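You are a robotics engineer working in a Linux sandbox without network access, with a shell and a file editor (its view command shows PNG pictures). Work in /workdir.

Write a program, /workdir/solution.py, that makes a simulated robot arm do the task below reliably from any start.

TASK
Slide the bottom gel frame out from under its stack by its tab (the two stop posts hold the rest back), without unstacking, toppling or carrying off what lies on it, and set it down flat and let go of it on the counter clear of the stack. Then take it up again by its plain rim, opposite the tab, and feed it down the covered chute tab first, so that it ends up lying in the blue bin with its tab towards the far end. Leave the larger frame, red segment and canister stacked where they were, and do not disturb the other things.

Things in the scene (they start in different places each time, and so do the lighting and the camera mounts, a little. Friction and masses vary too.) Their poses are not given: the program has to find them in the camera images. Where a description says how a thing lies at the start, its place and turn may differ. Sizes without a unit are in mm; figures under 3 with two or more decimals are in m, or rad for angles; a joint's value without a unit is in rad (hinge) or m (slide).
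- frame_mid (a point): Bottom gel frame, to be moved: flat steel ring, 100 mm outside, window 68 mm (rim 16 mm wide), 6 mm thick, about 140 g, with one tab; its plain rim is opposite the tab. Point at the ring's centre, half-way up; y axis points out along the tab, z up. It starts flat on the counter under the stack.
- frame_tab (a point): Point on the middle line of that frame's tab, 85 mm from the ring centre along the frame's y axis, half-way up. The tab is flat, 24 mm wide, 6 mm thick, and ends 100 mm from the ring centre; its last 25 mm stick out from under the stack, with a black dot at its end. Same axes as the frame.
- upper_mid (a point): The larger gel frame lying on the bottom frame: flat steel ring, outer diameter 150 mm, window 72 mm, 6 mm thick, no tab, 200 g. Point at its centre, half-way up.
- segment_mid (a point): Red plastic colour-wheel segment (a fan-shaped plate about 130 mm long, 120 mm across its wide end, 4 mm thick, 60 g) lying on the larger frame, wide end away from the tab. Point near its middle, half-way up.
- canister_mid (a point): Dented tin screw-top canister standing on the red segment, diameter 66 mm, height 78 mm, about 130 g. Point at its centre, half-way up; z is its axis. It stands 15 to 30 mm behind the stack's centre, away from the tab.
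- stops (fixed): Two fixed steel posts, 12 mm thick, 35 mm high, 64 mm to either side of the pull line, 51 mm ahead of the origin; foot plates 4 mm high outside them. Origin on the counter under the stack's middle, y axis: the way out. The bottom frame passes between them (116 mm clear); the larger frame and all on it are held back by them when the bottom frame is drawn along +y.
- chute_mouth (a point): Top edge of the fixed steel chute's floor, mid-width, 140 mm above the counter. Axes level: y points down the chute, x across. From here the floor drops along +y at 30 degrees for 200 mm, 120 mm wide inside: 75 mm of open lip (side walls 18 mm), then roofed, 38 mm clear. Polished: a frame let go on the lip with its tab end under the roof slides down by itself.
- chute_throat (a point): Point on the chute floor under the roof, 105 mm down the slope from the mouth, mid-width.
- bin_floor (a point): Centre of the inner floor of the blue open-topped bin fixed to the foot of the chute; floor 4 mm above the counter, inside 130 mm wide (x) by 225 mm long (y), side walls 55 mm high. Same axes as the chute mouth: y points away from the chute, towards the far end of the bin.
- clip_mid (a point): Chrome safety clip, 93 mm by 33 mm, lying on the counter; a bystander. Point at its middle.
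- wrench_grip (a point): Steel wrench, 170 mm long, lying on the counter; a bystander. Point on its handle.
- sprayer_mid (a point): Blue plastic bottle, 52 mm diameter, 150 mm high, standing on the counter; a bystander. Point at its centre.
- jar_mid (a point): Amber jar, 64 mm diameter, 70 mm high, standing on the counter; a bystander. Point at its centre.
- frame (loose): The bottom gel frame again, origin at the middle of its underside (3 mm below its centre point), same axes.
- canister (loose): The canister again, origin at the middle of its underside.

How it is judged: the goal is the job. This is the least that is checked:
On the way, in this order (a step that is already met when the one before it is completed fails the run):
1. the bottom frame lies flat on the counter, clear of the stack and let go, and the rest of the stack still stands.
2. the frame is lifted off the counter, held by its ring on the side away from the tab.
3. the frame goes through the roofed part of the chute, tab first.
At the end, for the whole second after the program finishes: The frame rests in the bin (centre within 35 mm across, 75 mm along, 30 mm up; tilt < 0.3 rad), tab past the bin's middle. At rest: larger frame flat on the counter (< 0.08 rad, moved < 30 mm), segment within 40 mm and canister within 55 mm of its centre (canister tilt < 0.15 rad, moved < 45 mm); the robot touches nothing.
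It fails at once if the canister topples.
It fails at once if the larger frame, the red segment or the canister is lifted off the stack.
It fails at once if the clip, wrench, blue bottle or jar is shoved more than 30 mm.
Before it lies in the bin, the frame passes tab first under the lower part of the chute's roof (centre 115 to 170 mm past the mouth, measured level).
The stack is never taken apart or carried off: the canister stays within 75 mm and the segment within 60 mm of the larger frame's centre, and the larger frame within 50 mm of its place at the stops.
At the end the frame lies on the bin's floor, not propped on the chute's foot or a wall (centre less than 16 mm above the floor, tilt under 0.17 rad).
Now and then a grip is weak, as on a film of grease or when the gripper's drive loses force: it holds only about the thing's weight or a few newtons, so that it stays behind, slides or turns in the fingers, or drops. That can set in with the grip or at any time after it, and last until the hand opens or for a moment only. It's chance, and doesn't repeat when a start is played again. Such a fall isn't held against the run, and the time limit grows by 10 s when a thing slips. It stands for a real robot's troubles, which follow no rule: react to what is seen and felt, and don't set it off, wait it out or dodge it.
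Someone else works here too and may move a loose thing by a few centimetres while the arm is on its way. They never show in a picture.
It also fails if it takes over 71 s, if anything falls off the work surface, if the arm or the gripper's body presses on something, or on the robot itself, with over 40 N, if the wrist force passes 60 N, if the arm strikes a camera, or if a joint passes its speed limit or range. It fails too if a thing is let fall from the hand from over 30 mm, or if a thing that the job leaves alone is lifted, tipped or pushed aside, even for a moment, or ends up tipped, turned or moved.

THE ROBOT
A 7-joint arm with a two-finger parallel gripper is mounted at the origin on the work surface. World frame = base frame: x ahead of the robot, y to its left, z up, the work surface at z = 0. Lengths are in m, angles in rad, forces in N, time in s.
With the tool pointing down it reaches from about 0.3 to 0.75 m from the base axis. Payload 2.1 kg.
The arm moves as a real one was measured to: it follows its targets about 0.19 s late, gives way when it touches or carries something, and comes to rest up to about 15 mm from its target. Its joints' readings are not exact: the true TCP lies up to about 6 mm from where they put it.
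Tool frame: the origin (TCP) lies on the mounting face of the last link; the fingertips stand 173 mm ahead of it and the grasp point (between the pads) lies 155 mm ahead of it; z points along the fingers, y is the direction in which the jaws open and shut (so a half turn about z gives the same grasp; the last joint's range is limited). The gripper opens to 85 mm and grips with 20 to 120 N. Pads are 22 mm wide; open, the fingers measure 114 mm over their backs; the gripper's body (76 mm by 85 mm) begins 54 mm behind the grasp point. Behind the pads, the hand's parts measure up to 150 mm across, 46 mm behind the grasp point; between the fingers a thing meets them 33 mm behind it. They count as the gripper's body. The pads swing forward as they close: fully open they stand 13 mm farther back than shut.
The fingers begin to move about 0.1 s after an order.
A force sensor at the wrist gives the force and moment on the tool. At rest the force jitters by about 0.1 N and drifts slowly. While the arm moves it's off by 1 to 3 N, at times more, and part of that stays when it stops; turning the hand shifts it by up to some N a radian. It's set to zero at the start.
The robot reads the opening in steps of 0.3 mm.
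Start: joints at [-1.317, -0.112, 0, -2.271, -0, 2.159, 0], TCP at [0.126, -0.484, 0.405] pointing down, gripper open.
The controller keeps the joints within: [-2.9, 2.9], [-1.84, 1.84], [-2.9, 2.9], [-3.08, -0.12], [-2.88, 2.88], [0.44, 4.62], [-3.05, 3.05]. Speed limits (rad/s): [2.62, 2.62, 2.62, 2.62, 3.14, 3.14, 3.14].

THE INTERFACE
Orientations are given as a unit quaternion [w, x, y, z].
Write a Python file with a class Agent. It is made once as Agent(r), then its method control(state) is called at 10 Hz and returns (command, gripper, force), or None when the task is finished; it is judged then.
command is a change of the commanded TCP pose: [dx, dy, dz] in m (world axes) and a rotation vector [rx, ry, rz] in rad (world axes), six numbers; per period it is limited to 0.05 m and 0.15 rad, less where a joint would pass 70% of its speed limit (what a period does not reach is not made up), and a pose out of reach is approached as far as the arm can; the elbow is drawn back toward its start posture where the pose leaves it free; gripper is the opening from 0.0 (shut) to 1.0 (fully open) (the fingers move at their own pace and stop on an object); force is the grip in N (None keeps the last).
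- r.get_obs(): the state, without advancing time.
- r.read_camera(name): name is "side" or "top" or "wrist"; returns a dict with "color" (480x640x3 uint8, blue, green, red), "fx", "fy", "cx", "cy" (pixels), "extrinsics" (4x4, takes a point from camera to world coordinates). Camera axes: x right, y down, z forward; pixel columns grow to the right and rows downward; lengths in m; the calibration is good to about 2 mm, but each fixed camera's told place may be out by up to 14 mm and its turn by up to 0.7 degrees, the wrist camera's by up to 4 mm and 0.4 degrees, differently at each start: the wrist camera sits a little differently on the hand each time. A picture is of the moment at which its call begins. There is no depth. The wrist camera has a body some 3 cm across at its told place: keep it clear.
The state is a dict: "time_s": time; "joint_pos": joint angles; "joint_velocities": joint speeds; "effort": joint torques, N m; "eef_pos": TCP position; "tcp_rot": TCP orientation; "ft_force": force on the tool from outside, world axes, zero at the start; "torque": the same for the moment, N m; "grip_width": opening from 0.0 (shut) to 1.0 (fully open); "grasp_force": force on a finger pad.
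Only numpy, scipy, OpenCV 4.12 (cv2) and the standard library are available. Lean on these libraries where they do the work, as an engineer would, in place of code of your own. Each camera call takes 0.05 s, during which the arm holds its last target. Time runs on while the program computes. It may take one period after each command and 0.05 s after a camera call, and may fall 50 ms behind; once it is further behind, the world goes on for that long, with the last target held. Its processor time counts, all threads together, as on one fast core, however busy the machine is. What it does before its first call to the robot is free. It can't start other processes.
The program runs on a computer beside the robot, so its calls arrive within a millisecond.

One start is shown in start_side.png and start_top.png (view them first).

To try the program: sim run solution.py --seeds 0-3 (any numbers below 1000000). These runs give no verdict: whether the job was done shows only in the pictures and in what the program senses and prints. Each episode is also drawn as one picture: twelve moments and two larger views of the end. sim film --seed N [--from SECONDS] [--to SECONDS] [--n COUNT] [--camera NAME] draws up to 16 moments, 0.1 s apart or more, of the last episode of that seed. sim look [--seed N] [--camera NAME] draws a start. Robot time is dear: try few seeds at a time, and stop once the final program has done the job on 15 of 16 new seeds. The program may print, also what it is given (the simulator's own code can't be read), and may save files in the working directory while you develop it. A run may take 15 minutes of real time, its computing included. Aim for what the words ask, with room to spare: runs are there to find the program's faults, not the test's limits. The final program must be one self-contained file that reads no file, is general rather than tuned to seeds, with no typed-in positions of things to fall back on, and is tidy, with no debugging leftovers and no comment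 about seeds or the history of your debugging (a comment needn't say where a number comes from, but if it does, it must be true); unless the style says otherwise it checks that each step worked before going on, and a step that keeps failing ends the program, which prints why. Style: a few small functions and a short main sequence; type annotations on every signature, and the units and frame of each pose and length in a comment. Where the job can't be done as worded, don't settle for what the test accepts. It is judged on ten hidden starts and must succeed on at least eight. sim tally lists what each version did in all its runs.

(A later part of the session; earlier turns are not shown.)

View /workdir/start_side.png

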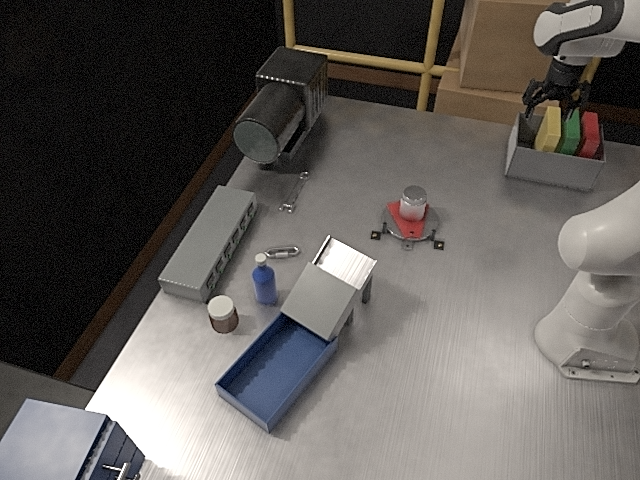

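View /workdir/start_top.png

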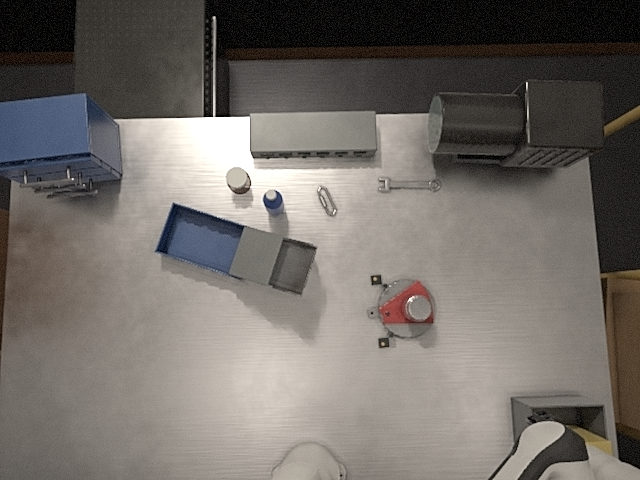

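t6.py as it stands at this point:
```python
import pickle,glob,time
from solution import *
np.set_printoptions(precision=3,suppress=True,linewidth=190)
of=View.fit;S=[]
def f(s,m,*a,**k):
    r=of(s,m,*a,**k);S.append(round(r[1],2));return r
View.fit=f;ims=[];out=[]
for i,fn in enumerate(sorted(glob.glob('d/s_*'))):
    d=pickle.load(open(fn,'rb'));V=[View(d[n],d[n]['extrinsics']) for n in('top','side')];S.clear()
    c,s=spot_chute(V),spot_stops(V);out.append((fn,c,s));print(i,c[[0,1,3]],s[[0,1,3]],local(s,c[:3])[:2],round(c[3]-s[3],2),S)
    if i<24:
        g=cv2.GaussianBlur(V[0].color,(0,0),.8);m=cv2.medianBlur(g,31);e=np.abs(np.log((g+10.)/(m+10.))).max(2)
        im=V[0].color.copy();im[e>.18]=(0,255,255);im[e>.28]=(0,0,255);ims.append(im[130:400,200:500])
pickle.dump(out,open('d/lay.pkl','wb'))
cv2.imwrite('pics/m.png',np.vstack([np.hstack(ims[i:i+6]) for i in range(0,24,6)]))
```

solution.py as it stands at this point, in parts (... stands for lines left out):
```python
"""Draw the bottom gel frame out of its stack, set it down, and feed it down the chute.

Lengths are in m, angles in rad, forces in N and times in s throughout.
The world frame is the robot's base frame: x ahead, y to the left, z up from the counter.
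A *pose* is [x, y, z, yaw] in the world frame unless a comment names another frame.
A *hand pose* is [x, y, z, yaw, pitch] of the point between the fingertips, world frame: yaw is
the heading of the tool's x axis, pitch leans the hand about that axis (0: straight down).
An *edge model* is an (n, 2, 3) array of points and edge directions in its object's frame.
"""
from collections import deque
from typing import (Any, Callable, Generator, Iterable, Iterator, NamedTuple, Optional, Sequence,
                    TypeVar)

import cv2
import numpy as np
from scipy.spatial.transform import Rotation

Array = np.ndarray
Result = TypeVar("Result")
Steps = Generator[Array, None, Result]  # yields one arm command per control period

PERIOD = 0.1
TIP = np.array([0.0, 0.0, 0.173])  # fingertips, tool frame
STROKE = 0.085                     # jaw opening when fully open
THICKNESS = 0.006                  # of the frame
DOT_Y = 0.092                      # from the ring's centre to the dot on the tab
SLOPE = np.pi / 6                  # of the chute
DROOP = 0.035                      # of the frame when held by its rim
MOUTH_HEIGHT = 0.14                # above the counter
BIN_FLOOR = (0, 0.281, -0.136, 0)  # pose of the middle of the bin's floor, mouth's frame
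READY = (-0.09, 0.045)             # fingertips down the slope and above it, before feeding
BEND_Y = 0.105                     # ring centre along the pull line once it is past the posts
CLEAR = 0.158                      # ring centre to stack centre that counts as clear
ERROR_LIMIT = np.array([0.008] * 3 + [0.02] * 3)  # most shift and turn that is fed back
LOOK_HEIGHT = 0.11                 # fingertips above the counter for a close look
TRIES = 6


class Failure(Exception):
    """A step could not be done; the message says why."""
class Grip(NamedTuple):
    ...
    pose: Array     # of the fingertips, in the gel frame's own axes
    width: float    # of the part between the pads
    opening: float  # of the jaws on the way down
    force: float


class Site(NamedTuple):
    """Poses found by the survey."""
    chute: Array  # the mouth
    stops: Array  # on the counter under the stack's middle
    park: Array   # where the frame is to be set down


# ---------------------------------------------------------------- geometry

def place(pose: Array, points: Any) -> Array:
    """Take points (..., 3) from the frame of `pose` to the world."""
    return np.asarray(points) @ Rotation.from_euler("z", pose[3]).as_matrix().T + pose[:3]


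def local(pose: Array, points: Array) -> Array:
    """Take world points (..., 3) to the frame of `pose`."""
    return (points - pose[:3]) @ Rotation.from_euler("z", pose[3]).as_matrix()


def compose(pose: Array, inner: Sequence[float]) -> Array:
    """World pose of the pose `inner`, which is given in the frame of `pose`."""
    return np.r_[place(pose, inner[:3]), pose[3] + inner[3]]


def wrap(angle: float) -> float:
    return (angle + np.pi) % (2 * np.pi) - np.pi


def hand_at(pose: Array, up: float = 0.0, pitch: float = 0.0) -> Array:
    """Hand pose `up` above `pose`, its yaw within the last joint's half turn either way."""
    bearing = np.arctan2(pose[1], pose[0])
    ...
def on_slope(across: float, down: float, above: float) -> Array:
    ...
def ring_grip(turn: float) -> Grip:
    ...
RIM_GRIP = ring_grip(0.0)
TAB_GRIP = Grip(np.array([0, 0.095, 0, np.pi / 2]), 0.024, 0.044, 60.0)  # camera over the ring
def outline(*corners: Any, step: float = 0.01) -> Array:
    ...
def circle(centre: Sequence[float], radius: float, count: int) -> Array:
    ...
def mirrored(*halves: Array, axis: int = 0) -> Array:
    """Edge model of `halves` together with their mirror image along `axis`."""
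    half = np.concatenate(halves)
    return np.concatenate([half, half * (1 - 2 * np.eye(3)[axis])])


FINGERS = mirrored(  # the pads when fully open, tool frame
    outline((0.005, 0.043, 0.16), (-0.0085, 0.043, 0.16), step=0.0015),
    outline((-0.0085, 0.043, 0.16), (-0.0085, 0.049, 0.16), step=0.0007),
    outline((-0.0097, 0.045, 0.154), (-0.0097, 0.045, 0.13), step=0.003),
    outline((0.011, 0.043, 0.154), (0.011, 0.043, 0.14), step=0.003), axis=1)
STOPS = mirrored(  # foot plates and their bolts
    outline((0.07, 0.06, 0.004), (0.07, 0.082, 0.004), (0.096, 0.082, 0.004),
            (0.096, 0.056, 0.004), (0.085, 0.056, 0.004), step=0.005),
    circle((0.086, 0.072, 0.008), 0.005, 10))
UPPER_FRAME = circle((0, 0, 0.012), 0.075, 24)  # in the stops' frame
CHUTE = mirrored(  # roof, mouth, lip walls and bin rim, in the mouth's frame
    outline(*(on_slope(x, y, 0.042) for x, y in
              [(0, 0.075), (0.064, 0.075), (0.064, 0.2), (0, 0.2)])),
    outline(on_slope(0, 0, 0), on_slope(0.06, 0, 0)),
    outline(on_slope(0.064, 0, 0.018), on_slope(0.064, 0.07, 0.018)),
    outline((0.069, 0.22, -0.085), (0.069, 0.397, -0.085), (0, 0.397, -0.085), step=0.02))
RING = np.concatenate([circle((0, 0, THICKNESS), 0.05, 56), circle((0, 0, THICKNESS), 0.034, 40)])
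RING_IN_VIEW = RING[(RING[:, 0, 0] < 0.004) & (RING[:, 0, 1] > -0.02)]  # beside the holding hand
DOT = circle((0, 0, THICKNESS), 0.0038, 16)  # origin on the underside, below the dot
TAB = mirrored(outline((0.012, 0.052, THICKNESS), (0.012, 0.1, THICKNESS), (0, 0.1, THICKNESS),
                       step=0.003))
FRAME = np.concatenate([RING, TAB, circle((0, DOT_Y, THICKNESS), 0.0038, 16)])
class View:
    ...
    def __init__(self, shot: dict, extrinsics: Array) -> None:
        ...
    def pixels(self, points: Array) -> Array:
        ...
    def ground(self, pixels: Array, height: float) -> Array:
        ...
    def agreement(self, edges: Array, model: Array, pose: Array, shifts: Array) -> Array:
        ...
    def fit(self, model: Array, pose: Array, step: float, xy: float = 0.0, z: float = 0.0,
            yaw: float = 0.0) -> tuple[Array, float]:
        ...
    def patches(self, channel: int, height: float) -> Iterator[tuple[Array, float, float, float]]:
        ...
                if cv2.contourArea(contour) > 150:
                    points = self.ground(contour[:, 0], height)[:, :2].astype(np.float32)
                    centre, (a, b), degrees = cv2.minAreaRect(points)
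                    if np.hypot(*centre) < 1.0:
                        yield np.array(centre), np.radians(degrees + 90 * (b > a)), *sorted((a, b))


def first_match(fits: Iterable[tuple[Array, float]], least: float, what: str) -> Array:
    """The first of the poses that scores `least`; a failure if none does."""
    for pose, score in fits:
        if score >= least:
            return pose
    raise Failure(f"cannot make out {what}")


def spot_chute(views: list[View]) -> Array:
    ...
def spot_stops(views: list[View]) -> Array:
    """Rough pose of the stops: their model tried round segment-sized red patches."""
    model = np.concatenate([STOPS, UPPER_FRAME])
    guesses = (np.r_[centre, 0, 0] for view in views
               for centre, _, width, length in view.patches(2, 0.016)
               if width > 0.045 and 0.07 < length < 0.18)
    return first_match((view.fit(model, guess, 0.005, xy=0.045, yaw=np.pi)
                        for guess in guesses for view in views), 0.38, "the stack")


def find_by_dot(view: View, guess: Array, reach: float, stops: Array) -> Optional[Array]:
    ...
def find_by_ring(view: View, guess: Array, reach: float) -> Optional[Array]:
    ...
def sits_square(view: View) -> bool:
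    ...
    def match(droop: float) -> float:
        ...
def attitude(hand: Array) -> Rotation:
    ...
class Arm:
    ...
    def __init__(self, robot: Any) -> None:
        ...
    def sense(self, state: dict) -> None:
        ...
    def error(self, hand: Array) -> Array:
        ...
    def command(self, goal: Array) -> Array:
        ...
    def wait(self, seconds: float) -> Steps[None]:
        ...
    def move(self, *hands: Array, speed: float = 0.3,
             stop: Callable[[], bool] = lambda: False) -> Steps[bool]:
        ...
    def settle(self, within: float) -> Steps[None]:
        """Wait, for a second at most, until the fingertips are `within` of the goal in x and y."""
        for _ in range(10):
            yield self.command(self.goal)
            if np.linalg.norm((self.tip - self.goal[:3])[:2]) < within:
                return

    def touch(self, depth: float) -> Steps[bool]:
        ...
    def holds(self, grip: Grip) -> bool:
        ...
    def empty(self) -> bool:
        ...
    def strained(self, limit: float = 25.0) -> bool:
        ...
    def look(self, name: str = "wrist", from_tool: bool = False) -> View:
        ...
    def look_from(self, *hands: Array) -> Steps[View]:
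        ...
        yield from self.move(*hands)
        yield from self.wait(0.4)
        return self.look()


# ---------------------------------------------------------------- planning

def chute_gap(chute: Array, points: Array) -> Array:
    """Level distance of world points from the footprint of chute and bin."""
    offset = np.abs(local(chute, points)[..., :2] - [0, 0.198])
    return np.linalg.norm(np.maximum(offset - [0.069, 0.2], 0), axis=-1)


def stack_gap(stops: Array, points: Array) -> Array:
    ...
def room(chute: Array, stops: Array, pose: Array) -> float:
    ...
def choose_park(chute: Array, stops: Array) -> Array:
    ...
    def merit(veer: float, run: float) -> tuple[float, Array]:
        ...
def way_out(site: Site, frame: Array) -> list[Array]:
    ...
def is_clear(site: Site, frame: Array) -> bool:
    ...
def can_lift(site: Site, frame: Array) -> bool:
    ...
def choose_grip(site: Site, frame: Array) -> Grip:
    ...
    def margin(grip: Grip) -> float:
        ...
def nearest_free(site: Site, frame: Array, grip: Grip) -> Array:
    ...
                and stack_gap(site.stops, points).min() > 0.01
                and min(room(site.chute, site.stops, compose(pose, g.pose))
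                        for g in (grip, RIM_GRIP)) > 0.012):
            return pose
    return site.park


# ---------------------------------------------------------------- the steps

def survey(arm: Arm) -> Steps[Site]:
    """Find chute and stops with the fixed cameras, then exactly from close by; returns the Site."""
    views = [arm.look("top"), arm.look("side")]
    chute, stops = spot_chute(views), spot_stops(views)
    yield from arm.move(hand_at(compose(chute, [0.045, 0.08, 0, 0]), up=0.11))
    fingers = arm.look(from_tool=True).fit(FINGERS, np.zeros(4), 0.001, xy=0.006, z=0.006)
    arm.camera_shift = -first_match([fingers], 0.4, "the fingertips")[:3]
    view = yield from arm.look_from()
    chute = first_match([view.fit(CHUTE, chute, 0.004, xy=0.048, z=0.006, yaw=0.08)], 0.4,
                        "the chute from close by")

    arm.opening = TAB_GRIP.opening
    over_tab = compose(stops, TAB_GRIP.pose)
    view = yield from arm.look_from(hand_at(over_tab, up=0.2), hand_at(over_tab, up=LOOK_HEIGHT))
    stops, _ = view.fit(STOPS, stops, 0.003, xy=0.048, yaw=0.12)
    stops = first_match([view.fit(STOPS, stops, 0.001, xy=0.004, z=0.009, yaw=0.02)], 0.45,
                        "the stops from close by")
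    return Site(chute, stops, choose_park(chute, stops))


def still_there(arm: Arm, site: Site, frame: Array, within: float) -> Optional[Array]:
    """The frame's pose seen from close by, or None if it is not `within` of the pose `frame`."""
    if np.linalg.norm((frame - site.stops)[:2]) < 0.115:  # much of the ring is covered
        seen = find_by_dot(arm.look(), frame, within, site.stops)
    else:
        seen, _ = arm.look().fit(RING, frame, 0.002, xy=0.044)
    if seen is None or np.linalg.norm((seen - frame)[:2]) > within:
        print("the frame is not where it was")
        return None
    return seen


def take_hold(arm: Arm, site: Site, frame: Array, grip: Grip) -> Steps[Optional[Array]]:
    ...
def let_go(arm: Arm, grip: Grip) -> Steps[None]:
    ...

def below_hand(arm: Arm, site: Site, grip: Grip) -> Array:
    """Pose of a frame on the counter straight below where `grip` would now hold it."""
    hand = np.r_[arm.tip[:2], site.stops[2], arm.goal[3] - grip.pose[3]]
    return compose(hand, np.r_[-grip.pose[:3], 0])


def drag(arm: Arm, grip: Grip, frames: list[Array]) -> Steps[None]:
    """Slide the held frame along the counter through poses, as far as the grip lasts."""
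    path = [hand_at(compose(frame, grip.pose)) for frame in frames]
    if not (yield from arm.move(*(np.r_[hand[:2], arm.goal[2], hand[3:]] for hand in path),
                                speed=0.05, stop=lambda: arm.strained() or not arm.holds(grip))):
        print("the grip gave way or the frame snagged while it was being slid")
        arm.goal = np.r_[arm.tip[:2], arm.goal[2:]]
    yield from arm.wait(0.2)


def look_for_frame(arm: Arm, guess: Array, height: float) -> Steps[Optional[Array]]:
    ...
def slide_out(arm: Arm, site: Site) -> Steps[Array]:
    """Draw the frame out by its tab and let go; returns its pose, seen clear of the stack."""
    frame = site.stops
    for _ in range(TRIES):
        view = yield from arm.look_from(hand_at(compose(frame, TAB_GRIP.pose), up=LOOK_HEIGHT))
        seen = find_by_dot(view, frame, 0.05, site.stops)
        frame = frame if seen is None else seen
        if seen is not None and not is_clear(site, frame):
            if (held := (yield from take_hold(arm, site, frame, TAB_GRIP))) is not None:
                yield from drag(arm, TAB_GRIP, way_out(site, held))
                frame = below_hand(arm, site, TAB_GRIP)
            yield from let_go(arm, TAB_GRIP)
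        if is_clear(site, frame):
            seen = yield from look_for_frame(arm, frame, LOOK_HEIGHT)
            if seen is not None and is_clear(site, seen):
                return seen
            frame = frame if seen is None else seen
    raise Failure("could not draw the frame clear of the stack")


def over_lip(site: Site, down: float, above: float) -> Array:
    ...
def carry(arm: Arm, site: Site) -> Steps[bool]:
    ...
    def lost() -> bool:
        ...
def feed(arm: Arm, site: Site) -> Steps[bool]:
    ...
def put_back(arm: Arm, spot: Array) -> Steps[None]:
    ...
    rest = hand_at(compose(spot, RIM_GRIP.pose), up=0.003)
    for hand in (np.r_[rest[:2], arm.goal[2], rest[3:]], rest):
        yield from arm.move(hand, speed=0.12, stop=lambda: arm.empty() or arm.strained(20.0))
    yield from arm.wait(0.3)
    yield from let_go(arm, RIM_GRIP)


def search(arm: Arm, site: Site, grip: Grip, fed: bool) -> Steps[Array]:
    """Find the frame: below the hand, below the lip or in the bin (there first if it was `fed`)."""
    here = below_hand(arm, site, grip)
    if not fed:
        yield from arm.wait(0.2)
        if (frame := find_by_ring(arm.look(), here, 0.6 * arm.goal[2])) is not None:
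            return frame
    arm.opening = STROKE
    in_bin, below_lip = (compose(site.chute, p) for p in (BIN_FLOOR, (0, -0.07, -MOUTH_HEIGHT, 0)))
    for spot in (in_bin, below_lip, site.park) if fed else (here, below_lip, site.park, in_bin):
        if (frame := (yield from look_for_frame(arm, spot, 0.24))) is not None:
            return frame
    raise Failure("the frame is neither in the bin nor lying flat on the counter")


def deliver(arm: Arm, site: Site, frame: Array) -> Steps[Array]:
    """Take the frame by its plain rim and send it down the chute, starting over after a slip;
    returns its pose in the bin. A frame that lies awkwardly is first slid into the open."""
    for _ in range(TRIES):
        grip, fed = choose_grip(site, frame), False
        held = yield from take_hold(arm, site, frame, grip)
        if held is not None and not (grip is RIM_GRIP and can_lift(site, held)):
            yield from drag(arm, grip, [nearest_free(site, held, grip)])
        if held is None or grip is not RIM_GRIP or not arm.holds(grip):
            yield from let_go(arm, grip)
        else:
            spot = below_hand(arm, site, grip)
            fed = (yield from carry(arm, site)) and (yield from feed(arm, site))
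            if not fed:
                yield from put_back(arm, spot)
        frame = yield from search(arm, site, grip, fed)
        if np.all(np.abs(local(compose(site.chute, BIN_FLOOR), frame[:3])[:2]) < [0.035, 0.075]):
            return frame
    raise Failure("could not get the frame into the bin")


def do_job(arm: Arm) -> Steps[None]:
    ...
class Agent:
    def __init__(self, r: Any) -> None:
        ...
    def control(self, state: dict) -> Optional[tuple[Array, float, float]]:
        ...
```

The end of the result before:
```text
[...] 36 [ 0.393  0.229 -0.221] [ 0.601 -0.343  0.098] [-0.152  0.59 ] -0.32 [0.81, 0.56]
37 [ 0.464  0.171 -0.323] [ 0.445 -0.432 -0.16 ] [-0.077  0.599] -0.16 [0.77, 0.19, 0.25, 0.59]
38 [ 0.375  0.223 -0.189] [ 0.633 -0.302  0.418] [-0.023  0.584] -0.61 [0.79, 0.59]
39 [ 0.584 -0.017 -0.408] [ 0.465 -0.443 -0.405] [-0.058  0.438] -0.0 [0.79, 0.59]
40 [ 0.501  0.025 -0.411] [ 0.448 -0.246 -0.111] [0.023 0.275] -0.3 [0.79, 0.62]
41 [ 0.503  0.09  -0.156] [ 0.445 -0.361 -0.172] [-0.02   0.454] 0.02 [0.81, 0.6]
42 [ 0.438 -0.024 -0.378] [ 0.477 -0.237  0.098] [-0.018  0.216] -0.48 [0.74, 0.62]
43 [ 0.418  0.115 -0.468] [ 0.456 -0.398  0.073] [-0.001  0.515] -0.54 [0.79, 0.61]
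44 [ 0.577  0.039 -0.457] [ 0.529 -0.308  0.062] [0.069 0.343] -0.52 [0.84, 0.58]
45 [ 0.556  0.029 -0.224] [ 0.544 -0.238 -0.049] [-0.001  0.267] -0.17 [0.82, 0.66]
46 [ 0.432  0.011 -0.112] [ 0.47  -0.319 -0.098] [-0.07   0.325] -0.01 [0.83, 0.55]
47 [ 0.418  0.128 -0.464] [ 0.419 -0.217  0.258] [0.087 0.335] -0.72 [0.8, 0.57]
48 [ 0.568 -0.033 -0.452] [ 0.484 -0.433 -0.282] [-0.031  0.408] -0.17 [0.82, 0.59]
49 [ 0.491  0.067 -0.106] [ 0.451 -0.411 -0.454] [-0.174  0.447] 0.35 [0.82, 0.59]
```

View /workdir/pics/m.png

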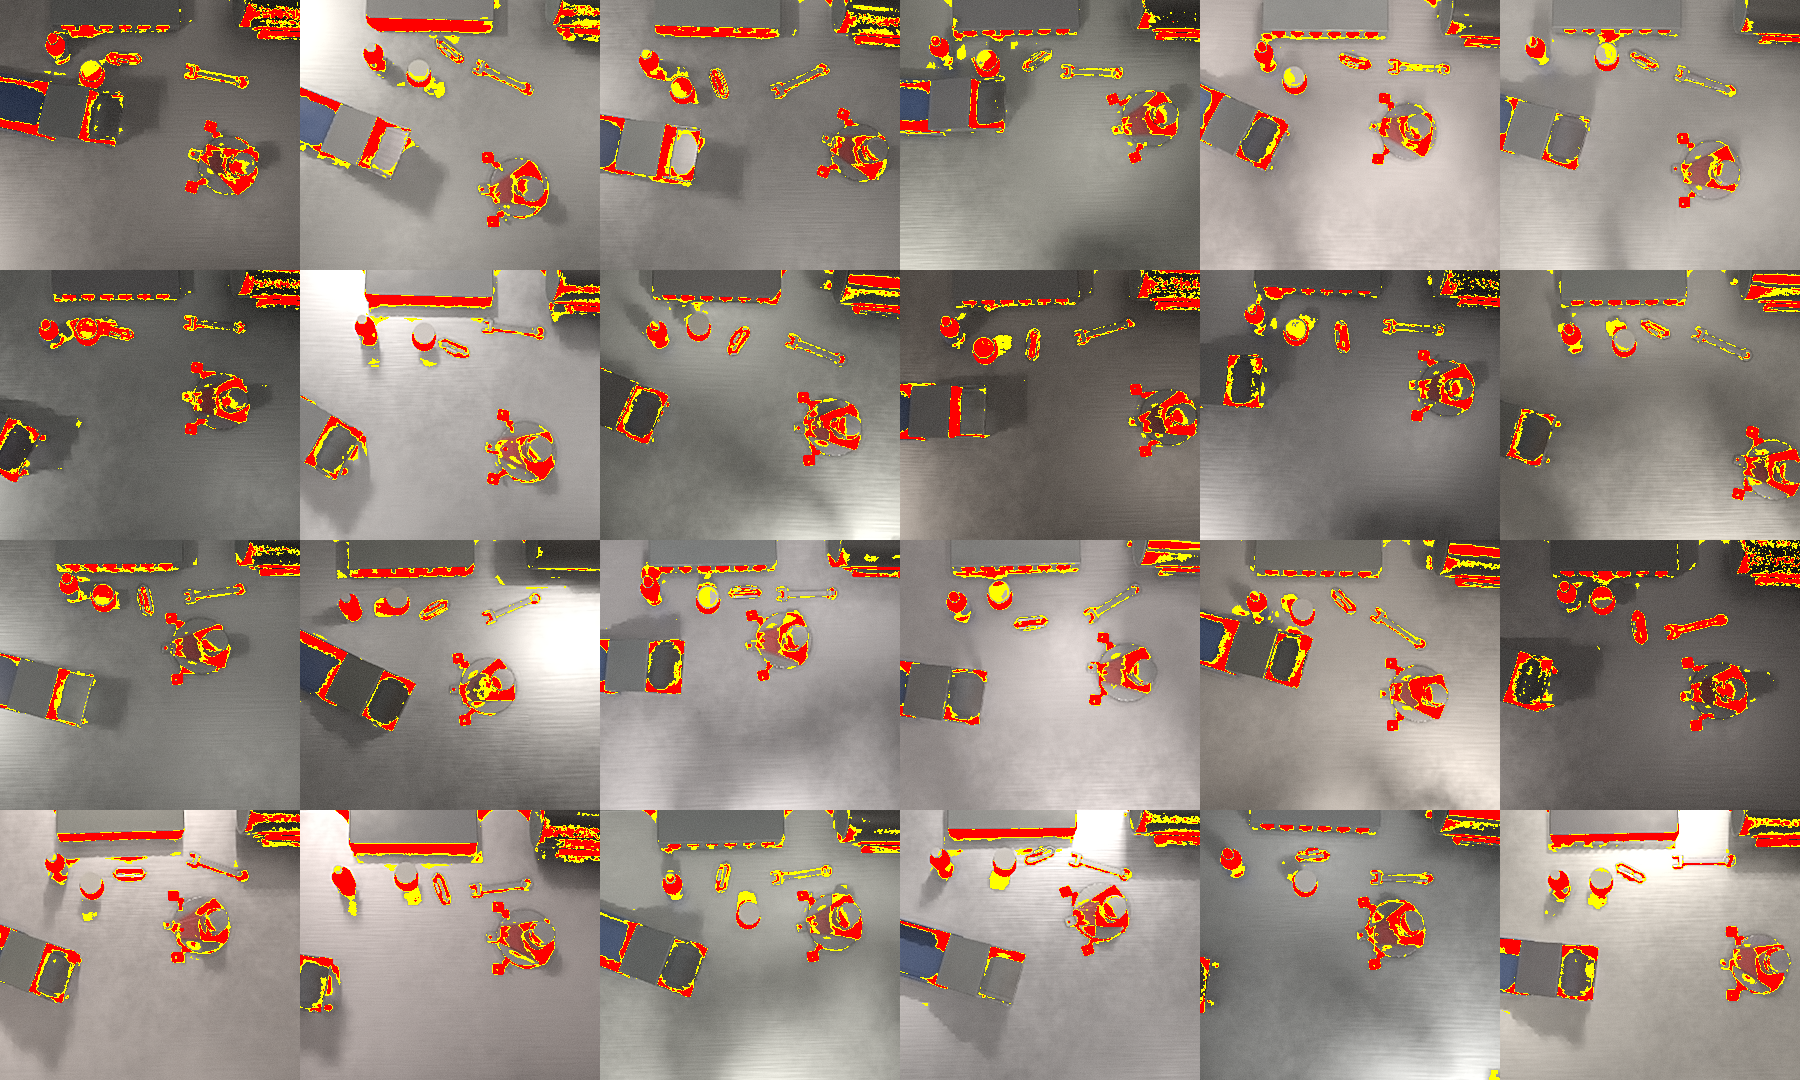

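```bash
cd /workdir && cat > patch1.py <<'EOF'
s=open('v1.py').read()
def rep(a,b,n=1):
    global s
    assert s.count(a)==n,(a,s.count(a)); s=s.replace(a,b)
rep('''An *edge model* is an (n, 2, 3) array of points and edge directions in its object's frame.
''','''An *edge model* is an (n, 2, 3) array of points and edge directions in its object's frame.
A *chart* is an image of the counter that holds the level distance to the nearest obstacle.
''')
rep('''from scipy.spatial.transform import Rotation
''','''from scipy.ndimage import gaussian_filter1d
from scipy.sparse.csgraph import dijkstra
from scipy.spatial import KDTree
from scipy.spatial.transform import Rotation
''')
rep('''BEND_Y = 0.105                     # ring centre along the pull line once it is past the posts
''','')
rep('''ERROR_LIMIT =''','''CELL = 0.002                       # side of a chart's pixel
CORNER = np.array([0.0, -0.8, 0])  # world point of a chart's first pixel
ERROR_LIMIT =''')
rep('''    """Poses found by the survey."""
    chute: Array  # the mouth
    stops: Array  # on the counter under the stack's middle
    park: Array   # where the frame is to be set down
''','''    """What the survey found."""
    chute: Array  # pose of the mouth
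    stops: Array  # pose on the counter under the stack's middle
    tall: Array   # chart of chute and bystanders, which are in the way of the hand's body
    low: Array    # chart of these and the stops, which are in the way of frame and fingers
''')
rep('''    """Take points (..., 3) from the frame of `pose` to the world."""
    return np.asarray(points) @ Rotation.from_euler("z", pose[3]).as_matrix().T + pose[:3]
''','''    """Take points (..., 3) from the frame of `pose` (..., 4) to the world."""
    x, y, z = np.moveaxis(points, -1, 0)
    cos, sin = np.cos(pose[..., 3]), np.sin(pose[..., 3])
    return np.stack(np.broadcast_arrays(cos * x - sin * y, sin * x + cos * y, z), -1) + pose[..., :3]
''')
rep('''def compose(pose: Array, inner: Sequence[float]) -> Array:
    """World pose of the pose `inner`, which is given in the frame of `pose`."""
    return np.r_[place(pose, inner[:3]), pose[3] + inner[3]]


def wrap(angle: float) -> float:
''','''def compose(pose: Array, inner: Any) -> Array:
    """World pose of the pose `inner`, which is given in the frame of `pose`; both (..., 4)."""
    inner = np.asarray(inner)
    return np.concatenate([place(pose, inner[..., :3]), pose[..., 3:] + inner[..., 3:]], -1)


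def apart(pose: Array, other: Array) -> Array:
    """Level distance between poses or points."""
    return np.linalg.norm(pose[..., :2] - other[..., :2], axis=-1)


def wrap(angle: Any) -> Any:
''')
rep('''UPPER_FRAME = circle((0, 0, 0.012), 0.075, 24)  # in the stops' frame
''','''STACK = np.concatenate([STOPS, circle((0, 0, 0.012), 0.075, 24)])  # and the larger frame's edge
''')
rep('''    model = np.concatenate([STOPS, UPPER_FRAME])
''','')
rep("view.fit(model, guess, 0.005","view.fit(STACK, guess, 0.005")
rep('''

def first_match(''','''
    def stands_out(self, points: Array) -> Array:
        """For world points (rows, columns, 3), whether they look unlike their surroundings."""
        smooth = cv2.GaussianBlur(self.color, (0, 0), 0.8)
        contrast = np.abs(np.log((smooth + 10.0) / (cv2.medianBlur(smooth, 31) + 10.0))).max(axis=2)
        where = self.pixels(points).astype(np.float32)
        return cv2.remap(contrast, where, None, cv2.INTER_LINEAR) > 0.22


def first_match(''')
a=s.index('def chute_gap');b=s.index('# ---------------------------------------------------------------- the steps')
s=s[:a]+'''# Outlines seen from above, as discs [x, y, radius] in the axes of the frame or of the hand pose.
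FRAME_DISCS = np.array([[0, 0, 0.05], [0, 0.066, 0.014], [0, 0.088, 0.016]])
FINGER_DISCS = np.array([[0, 0.022, 0.015], [0, -0.022, 0.015]])
BODY_DISCS = np.array([[0, 0, 0.044], [0, 0.045, 0.022], [0, -0.045, 0.022], [-0.067, 0, 0.022]])


def chart(taken: Array) -> Array:
    """Chart of the obstacles in the mask `taken`."""
    return CELL * cv2.distanceTransform(np.uint8(~taken), cv2.DIST_L2, cv2.DIST_MASK_PRECISE)


def chart_site(top: View, chute: Array, stops: Array) -> Site:
    """Chart the fixtures from their poses, and whatever else shows in the view from the `top`."""
    points = CORNER + CELL * np.moveaxis(np.indices((500, 700, 1))[..., 0], 0, -1)
    x, y, _ = np.moveaxis(local(chute, points), -1, 0)
    to_chute = chart((abs(x) < 0.069) & (abs(y - 0.198) < 0.2))
    x, y, _ = np.moveaxis(local(stops, points), -1, 0)
    to_stops = chart((np.hypot(abs(x) - 0.064, y - 0.051) < 0.007)
                     | (abs(abs(x) - 0.083) < 0.014) & (abs(y - 0.069) < 0.014))
    camera_error = (top.fit(STACK, stops, 0.004, xy=0.036)[0] - stops)[:3]
    others = top.stands_out(points + camera_error)
    others &= (to_chute > 0.035) & (to_stops > 0.015) & (np.hypot(x, y) > 0.11)
    tall = np.minimum(to_chute, chart(others) - 0.008)
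    return Site(chute, stops, tall, np.minimum(tall, to_stops))


def gap(obstacles: Array, poses: Array, discs: Array) -> Array:
    """Least distance to the chart's `obstacles` of `discs` put at each of `poses` (..., 4)."""
    cells = np.rint((place(poses[..., None, :], discs * [1, 1, 0]) - CORNER) / CELL).astype(int)
    index = np.ravel_multi_index((cells[..., 0], cells[..., 1]), obstacles.shape, mode="clip")
    return (obstacles.take(index) - discs[:, 2]).min(axis=-1)


def room(site: Site, frames: Array, grip: Grip) -> Array:
    """Least margin, to obstacles and to the arm's limits, of the hand when it has `grip` on a
    frame that lies at each of the poses `frames` (..., 4)."""
    hands = compose(frames, grip.pose)
    x, y, _, yaw = np.moveaxis(hands, -1, 0)
    return np.min([gap(site.tall, hands, BODY_DISCS), gap(site.low, hands, FINGER_DISCS),
                   apart(hands, site.stops) - 0.09, np.hypot(x, y) - 0.29, 0.77 - np.hypot(x, y),
                   0.2 * (2.95 - abs(wrap(yaw - np.arctan2(y, x))))], axis=0)


def cheapest_path(cells: Array, toll: Array, end_toll: Array, start: int) -> Array:
    """Chain of neighbouring grid `cells` from `start` with the least tolls on the way and at its
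    end."""
    tree = KDTree(cells)
    graph = tree.sparse_distance_matrix(tree, 1.8, output_type="coo_matrix")
    graph.data *= toll[graph.col]
    cost, before = dijkstra(graph, indices=start, return_predecessors=True)
    chain = [np.argmin(cost + end_toll)]
    while chain[-1] != start:
        chain.append(before[chain[-1]])
    return cells[chain[::-1]]


def plan_slide(site: Site, frame: Array, grip: Grip) -> Array:
    """Poses (n, 4) that slide the frame, held with `grip`, round the obstacles to a place clear of
    the stack from which it can be lifted by its plain rim."""
    step = np.array([0.008, 0.008, 1.0, 0.12])  # of a grid of poses in the stops' frame
    here = np.r_[local(site.stops, frame[:3])[:2], 0, wrap(frame[3] - site.stops[3])]
    cells = np.rint(here / step) + np.mgrid[-24:25, -24:25, 0:1, -10:11].reshape(4, -1).T
    poses = compose(site.stops, cells * step)
    margin = np.minimum(room(site, poses, grip), gap(site.low, poses, FRAME_DISCS))
    middle = len(cells) // 2
    usable = margin > min(margin[middle], 0) - 0.004
    cells, poses, margin = cells[usable], poses[usable], margin[usable]

    out = apart(poses, site.stops)
    askew = np.maximum(0.13 - out, 0) * (abs(cells[:, 0]) + abs(cells[:, 3]))  # under the stack
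    toll = 1 + 30 * np.exp(-margin / 0.004) + 20 * askew
    lack = np.maximum([CLEAR + 0.014 - out, 0.015 - margin, 0.02 - room(site, poses, RIM_GRIP),
                       0.032 - gap(site.tall, poses, FRAME_DISCS)], 0).sum(axis=0)
    stretch = np.maximum(np.hypot(*poses[:, :2].T) - 0.55, 0)
    path = cheapest_path(cells, toll, 3000 * lack + 60 * stretch, usable[:middle].sum()) * step
    smooth = gaussian_filter1d(path, 1.5, axis=0, mode="nearest")
    return compose(site.stops, np.r_[smooth[1:], path[-1:]])


def is_clear(site: Site, frame: Array) -> bool:
    """Whether the frame is clear of the stack."""
    return apart(frame, site.stops) > CLEAR


def can_lift(site: Site, frame: Array) -> bool:
    """Whether the frame can rise straight up past the chute and the bystanders."""
    return gap(site.tall, frame, FRAME_DISCS) > 0.012


def choose_grip(site: Site, frame: Array) -> Grip:
    """The rim grip if the hand fits there, else the grip with most room."""
    if room(site, frame, RIM_GRIP) > 0.003:
        return RIM_GRIP
    grip = max([TAB_GRIP, *map(ring_grip, np.linspace(-2.2, 2.2, 12))],
               key=lambda option: room(site, frame, option))
    if room(site, frame, grip) < -0.004:
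        raise Failure("the frame lies where the hand does not fit")
    return grip


'''+s[b:]
rep("return Site(chute, stops, choose_park(chute, stops))","return chart_site(views[0], chute, stops)")
rep("np.linalg.norm((frame - site.stops)[:2]) < 0.115","apart(frame, site.stops) < 0.115")
rep("np.linalg.norm((seen - frame)[:2]) > within","apart(seen, frame) > within")
rep("np.linalg.norm((self.tip - self.goal[:3])[:2]) < within","apart(self.tip, self.goal) < within")
rep('''def drag(arm: Arm, grip: Grip, frames: list[Array]) -> Steps[None]:
    """Slide the held frame along the counter through poses, as far as the grip lasts."""
    path = [hand_at(compose(frame, grip.pose)) for frame in frames]
''','''def drag(arm: Arm, site: Site, frame: Array, grip: Grip) -> Steps[None]:
    """Slide the held frame along the counter into the open, as far as the grip lasts."""
    path = map(hand_at, compose(plan_slide(site, frame, grip), grip.pose))
''')
rep("drag(arm, TAB_GRIP, way_out(site, held))","drag(arm, site, held, TAB_GRIP)")
rep("drag(arm, grip, [nearest_free(site, held, grip)])","drag(arm, site, held, grip)")
rep('''def search(arm: Arm, site: Site, grip: Grip, fed: bool) -> Steps[Array]:
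    """Find the frame: below the hand, below the lip or in the bin (there first if it was `fed`)."""''','''def search(arm: Arm, site: Site, last: Array, grip: Grip, fed: bool) -> Steps[Array]:
    """Find the frame: below the hand, below the lip, at the pose where it `last` lay, or in the bin
    (there first if it was `fed`)."""''')
rep("(in_bin, below_lip, site.park) if fed else (here, below_lip, site.park, in_bin)","(in_bin, below_lip, last) if fed else (here, below_lip, last, in_bin)")
rep("search(arm, site, grip, fed)","search(arm, site, frame, grip, fed)")
open('solution.py','w').write(s)
EOF
python patch1.py && cat > t7.py <<'EOF'
import pickle,time,sys
from solution import *
np.set_printoptions(precision=3,suppress=True,linewidth=190)
ims=[]
for i,(fn,c,s) in enumerate(pickle.load(open('d/lay.pkl','rb'))):
    d=pickle.load(open(fn,'rb'));V=View(d['top'],d['top']['extrinsics'])
    t=time.process_time();site=chart_site(V,c,s);t1=time.process_time();P=plan_slide(site,s,TAB_GRIP);t2=time.process_time()
    H=compose(P,TAB_GRIP.pose);e=P[-1];L=local(s,P[:,:3]);ph=P[:,3]-s[3]
    print(i,f'{t1-t:.2f} {t2-t1:.2f}',L[-1,:2],f'{ph[-1]:.2f} out {apart(e,s):.3f} body {gap(site.tall,H,BODY_DISCS).min():.3f} frame {gap(site.low,P,FRAME_DISCS).min():.3f} fing {gap(site.low,H,FINGER_DISCS).min():.3f} rim {room(site,e,RIM_GRIP):.3f} lift {gap(site.tall,e,FRAME_DISCS):.3f} len {apart(H[1:],H[:-1]).sum():.3f} ph@.06,.1',np.interp([.06,.1],L[:,1],ph))
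    im=cv2.resize(V.color,None,fx=2,fy=2);px=lambda p:np.int32(V.pixels(p)*2)
    rr,cc=np.nonzero((site.low<=0.001));q=px(CORNER+CELL*np.c_[rr,cc,0*rr]);q=q[(q>=0).all(1)&(q<[1280,960]).all(1)];im[q[:,1],q[:,0]]=(0,0,255)
    for p in list(P[::5])+[e]:
        for x,y in px(place(p,FRAME[:,0])): im[y,x]=(0,255,0)
    cv2.polylines(im,[px(H[:,:3])],False,(255,255,0),1)
    for dd in BODY_DISCS: cv2.polylines(im,[px(place(H[-1],circle((dd[0],dd[1],0),dd[2],20)[:,0]))],True,(255,255,0),1)
    x,y=px(s[:3]);o=im[max(0,y-190):,max(0,x-290):][:380,:380];o=cv2.copyMakeBorder(o,0,380-o.shape[0],0,380-o.shape[1],0);cv2.putText(o,str(i),(5,20),0,.7,(255,255,255),2);ims.append(o)
sel=[13,42,30,45,21,14,40,20,12,0,1,16,33,11,4]
cv2.imwrite('pics/m.png',np.vstack([np.hstack([ims[k] for k in sel[i:i+5]]) for i in range(0,15,5)]))
EOF
python t7.py
```

View /workdir/pics/m.png

```text
0 0.12 0.13 [0.    0.176] -1.08 out 0.176 body 0.020 frame 0.007 fing 0.039 rim 0.049 lift 0.067 len 0.187 ph@.06,.1 [ 0.    -0.016]
1 0.09 0.13 [-0.     0.176] 0.00 out 0.176 body 0.022 frame 0.008 fing 0.038 rim 0.044 lift 0.057 len 0.166 ph@.06,.1 [0. 0.]
2 0.09 0.11 [-0.048  0.168] 0.24 out 0.175 body 0.017 frame 0.006 fing 0.037 rim 0.028 lift 0.076 len 0.184 ph@.06,.1 [0.    0.034]
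3 0.10 0.11 [-0.     0.176] 0.00 out 0.176 body 0.082 frame 0.007 fing 0.037 rim 0.044 lift 0.119 len 0.166 ph@.06,.1 [0. 0.]
4 0.09 0.11 [-0.04   0.168] 0.72 out 0.173 body 0.017 frame 0.008 fing 0.037 rim 0.047 lift 0.065 len 0.205 ph@.06,.1 [0.    0.016]
5 0.09 0.12 [-0.     0.176] 0.00 out 0.176 body 0.022 frame 0.008 fing 0.038 rim 0.044 lift 0.056 len 0.166 ph@.06,.1 [0. 0.]
6 0.09 0.12 [-0.04   0.168] 0.00 out 0.173 body 0.064 frame 0.008 fing 0.037 rim 0.021 lift 0.099 len 0.173 ph@.06,.1 [0. 0.]
7 0.09 0.15 [-0.     0.176] 0.00 out 0.176 body 0.090 frame 0.008 fing 0.037 rim 0.044 lift 0.124 len 0.166 ph@.06,.1 [0. 0.]
8 0.08 0.10 [-0.     0.176] 0.00 out 0.176 body 0.131 frame 0.007 fing 0.038 rim 0.044 lift 0.166 len 0.166 ph@.06,.1 [0. 0.]
9 0.09 0.12 [-0.008  0.176] 0.00 out 0.176 body 0.136 frame 0.008 fing 0.038 rim 0.044 lift 0.173 len 0.168 ph@.06,.1 [0. 0.]
10 0.09 0.10 [-0.04   0.168] 0.00 out 0.173 body 0.027 frame 0.008 fing 0.038 rim 0.023 lift 0.082 len 0.171 ph@.06,.1 [0. 0.]
11 0.09 0.13 [-0.     0.176] 0.00 out 0.176 body 0.196 frame 0.007 fing 0.037 rim 0.044 lift 0.215 len 0.166 ph@.06,.1 [0. 0.]
12 0.08 0.09 [-0.04   0.168] -0.72 out 0.173 body 0.022 frame 0.006 fing 0.037 rim 0.022 lift 0.066 len 0.141 ph@.06,.1 [ 0.    -0.004]
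13 0.09 0.10 [-0.088  0.152] 1.08 out 0.176 body 0.011 frame 0.007 fing 0.031 rim 0.038 lift 0.034 len 0.201 ph@.06,.1 [0.539 0.976]
14 0.10 0.09 [-0.064  0.16 ] 0.96 out 0.172 body 0.016 frame 0.007 fing 0.038 rim 0.049 lift 0.066 len 0.228 ph@.06,.1 [0.    0.107]
15 0.09 0.12 [-0.04   0.168] 0.00 out 0.173 body 0.023 frame 0.007 fing 0.037 rim 0.023 lift 0.078 len 0.171 ph@.06,.1 [0. 0.]
16 0.10 0.11 [-0.04   0.168] 0.00 out 0.173 body 0.020 frame 0.008 fing 0.038 rim 0.022 lift 0.053 len 0.173 ph@.06,.1 [0. 0.]
17 0.09 0.10 [0.    0.176] 0.00 out 0.176 body 0.072 frame 0.007 fing 0.037 rim 0.044 lift 0.090 len 0.166 ph@.06,.1 [0. 0.]
18 0.09 0.10 [-0.04   0.168] 0.60 out 0.173 body 0.021 frame 0.008 fing 0.037 rim 0.044 lift 0.058 len 0.204 ph@.06,.1 [0.    0.004]
19 0.09 0.10 [-0.04   0.168] 0.12 out 0.173 body 0.018 frame 0.008 fing 0.038 rim 0.029 lift 0.073 len 0.173 ph@.06,.1 [0.001 0.089]
20 0.09 0.09 [-0.064  0.16 ] 0.72 out 0.172 body 0.009 frame 0.008 fing 0.035 rim 0.039 lift 0.035 len 0.188 ph@.06,.1 [0.408 0.707]
21 0.09 0.09 [0.008 0.168] -0.72 out 0.168 body 0.013 frame 0.008 fing 0.037 rim 0.036 lift 0.032 len 0.170 ph@.06,.1 [-0.001 -0.184]
22 0.10 0.11 [0.    0.176] 0.00 out 0.176 body 0.046 frame 0.007 fing 0.037 rim 0.044 lift 0.067 len 0.166 ph@.06,.1 [0. 0.]
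23 0.09 0.13 [0.    0.176] 0.00 out 0.176 body 0.103 frame 0.008 fing 0.038 rim 0.044 lift 0.137 len 0.166 ph@.06,.1 [0. 0.]
24 0.10 0.11 [-0.04   0.168] 0.00 out 0.173 body 0.019 frame 0.007 fing 0.037 rim 0.023 lift 0.078 len 0.170 ph@.06,.1 [0. 0.]
25 0.09 0.12 [0.    0.176] 0.00 out 0.176 body 0.097 frame 0.008 fing 0.036 rim 0.044 lift 0.114 len 0.166 ph@.06,.1 [0. 0.]
26 0.09 0.14 [0.    0.176] 0.00 out 0.176 body 0.049 frame 0.006 fing 0.037 rim 0.044 lift 0.085 len 0.166 ph@.06,.1 [0. 0.]
27 0.10 0.11 [-0.04   0.168] 0.00 out 0.173 body 0.038 frame 0.008 fing 0.038 rim 0.022 lift 0.085 len 0.173 ph@.06,.1 [0. 0.]
28 0.08 0.12 [0.    0.176] 0.00 out 0.176 body 0.144 frame 0.007 fing 0.037 rim 0.044 lift 0.186 len 0.166 ph@.06,.1 [0. 0.]
29 0.08 0.13 [0.    0.176] 0.00 out 0.176 body 0.104 frame 0.008 fing 0.038 rim 0.044 lift 0.137 len 0.166 ph@.06,.1 [0. 0.]
30 0.10 0.11 [-0.04   0.168] 0.84 out 0.173 body 0.013 frame 0.007 fing 0.037 rim 0.050 lift 0.042 len 0.199 ph@.06,.1 [0.004 0.304]
31 0.10 0.13 [-0.     0.176] 0.00 out 0.176 body 0.078 frame 0.006 fing 0.039 rim 0.044 lift 0.096 len 0.166 ph@.06,.1 [0. 0.]
32 0.10 0.12 [0.    0.176] 0.00 out 0.176 body 0.069 frame 0.007 fing 0.038 rim 0.044 lift 0.105 len 0.166 ph@.06,.1 [0. 0.]
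33 0.10 0.09 [0.    0.176] 0.00 out 0.176 body 0.071 frame 0.007 fing 0.038 rim 0.044 lift 0.097 len 0.166 ph@.06,.1 [0. 0.]
34 0.10 0.10 [-0.04   0.168] 0.00 out 0.173 body 0.074 frame 0.007 fing 0.038 rim 0.022 lift 0.113 len 0.173 ph@.06,.1 [0. 0.]
35 0.08 0.10 [-0.     0.176] 0.00 out 0.176 body 0.069 frame 0.007 fing 0.037 rim 0.044 lift 0.094 len 0.166 ph@.06,.1 [0. 0.]
36 0.08 0.09 [-0.04   0.168] 0.00 out 0.173 body 0.043 frame 0.008 fing 0.038 rim 0.022 lift 0.099 len 0.173 ph@.06,.1 [0. 0.]
37 0.09 0.13 [-0.     0.176] 0.00 out 0.176 body 0.157 frame 0.007 fing 0.037 rim 0.044 lift 0.186 len 0.166 ph@.06,.1 [0. 0.]
38 0.09 0.09 [-0.04   0.168] 0.00 out 0.173 body 0.068 frame 0.007 fing 0.037 rim 0.022 lift 0.125 len 0.173 ph@.06,.1 [0. 0.]
39 0.08 0.11 [-0.04   0.168] 0.00 out 0.173 body 0.047 frame 0.007 fing 0.037 rim 0.024 lift 0.117 len 0.173 ph@.06,.1 [0. 0.]
40 0.08 0.11 [-0.04   0.168] 0.84 out 0.173 body 0.021 frame 0.008 fing 0.037 rim 0.050 lift 0.069 len 0.206 ph@.06,.1 [0.    0.047]
41 0.08 0.12 [-0.     0.176] 0.00 out 0.176 body 0.066 frame 0.008 fing 0.038 rim 0.044 lift 0.096 len 0.166 ph@.06,.1 [0. 0.]
42 0.09 0.10 [-0.08   0.152] 0.84 out 0.172 body 0.005 frame 0.005 fing 0.035 rim 0.030 lift 0.034 len 0.197 ph@.06,.1 [0.421 0.914]
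43 0.09 0.14 [0.    0.176] 0.00 out 0.176 body 0.172 frame 0.008 fing 0.038 rim 0.044 lift 0.206 len 0.166 ph@.06,.1 [0. 0.]
44 0.10 0.12 [0.    0.176] 0.00 out 0.176 body 0.050 frame 0.008 fing 0.037 rim 0.044 lift 0.085 len 0.166 ph@.06,.1 [0. 0.]
45 0.08 0.09 [-0.04   0.168] 1.08 out 0.173 body 0.016 frame 0.008 fing 0.037 rim 0.058 lift 0.052 len 0.216 ph@.06,.1 [0.    0.109]
46 0.08 0.11 [0.04  0.168] 0.00 out 0.173 body 0.029 frame 0.007 fing 0.037 rim 0.022 lift 0.062 len 0.173 ph@.06,.1 [0. 0.]
47 0.10 0.12 [0.    0.176] 0.00 out 0.176 body 0.052 frame 0.007 fing 0.038 rim 0.044 lift 0.093 len 0.166 ph@.06,.1 [0. 0.]
48 0.09 0.12 [-0.04   0.168] 0.00 out 0.173 body 0.097 frame 0.006 fing 0.038 rim 0.021 lift 0.133 len 0.173 ph@.06,.1 [0. 0.]
49 0.09 0.13 [-0.04   0.168] 0.00 out 0.173 body 0.084 frame 0.007 fing 0.037 rim 0.022 lift 0.125 len 0.173 ph@.06,.1 [0. 0.]
```

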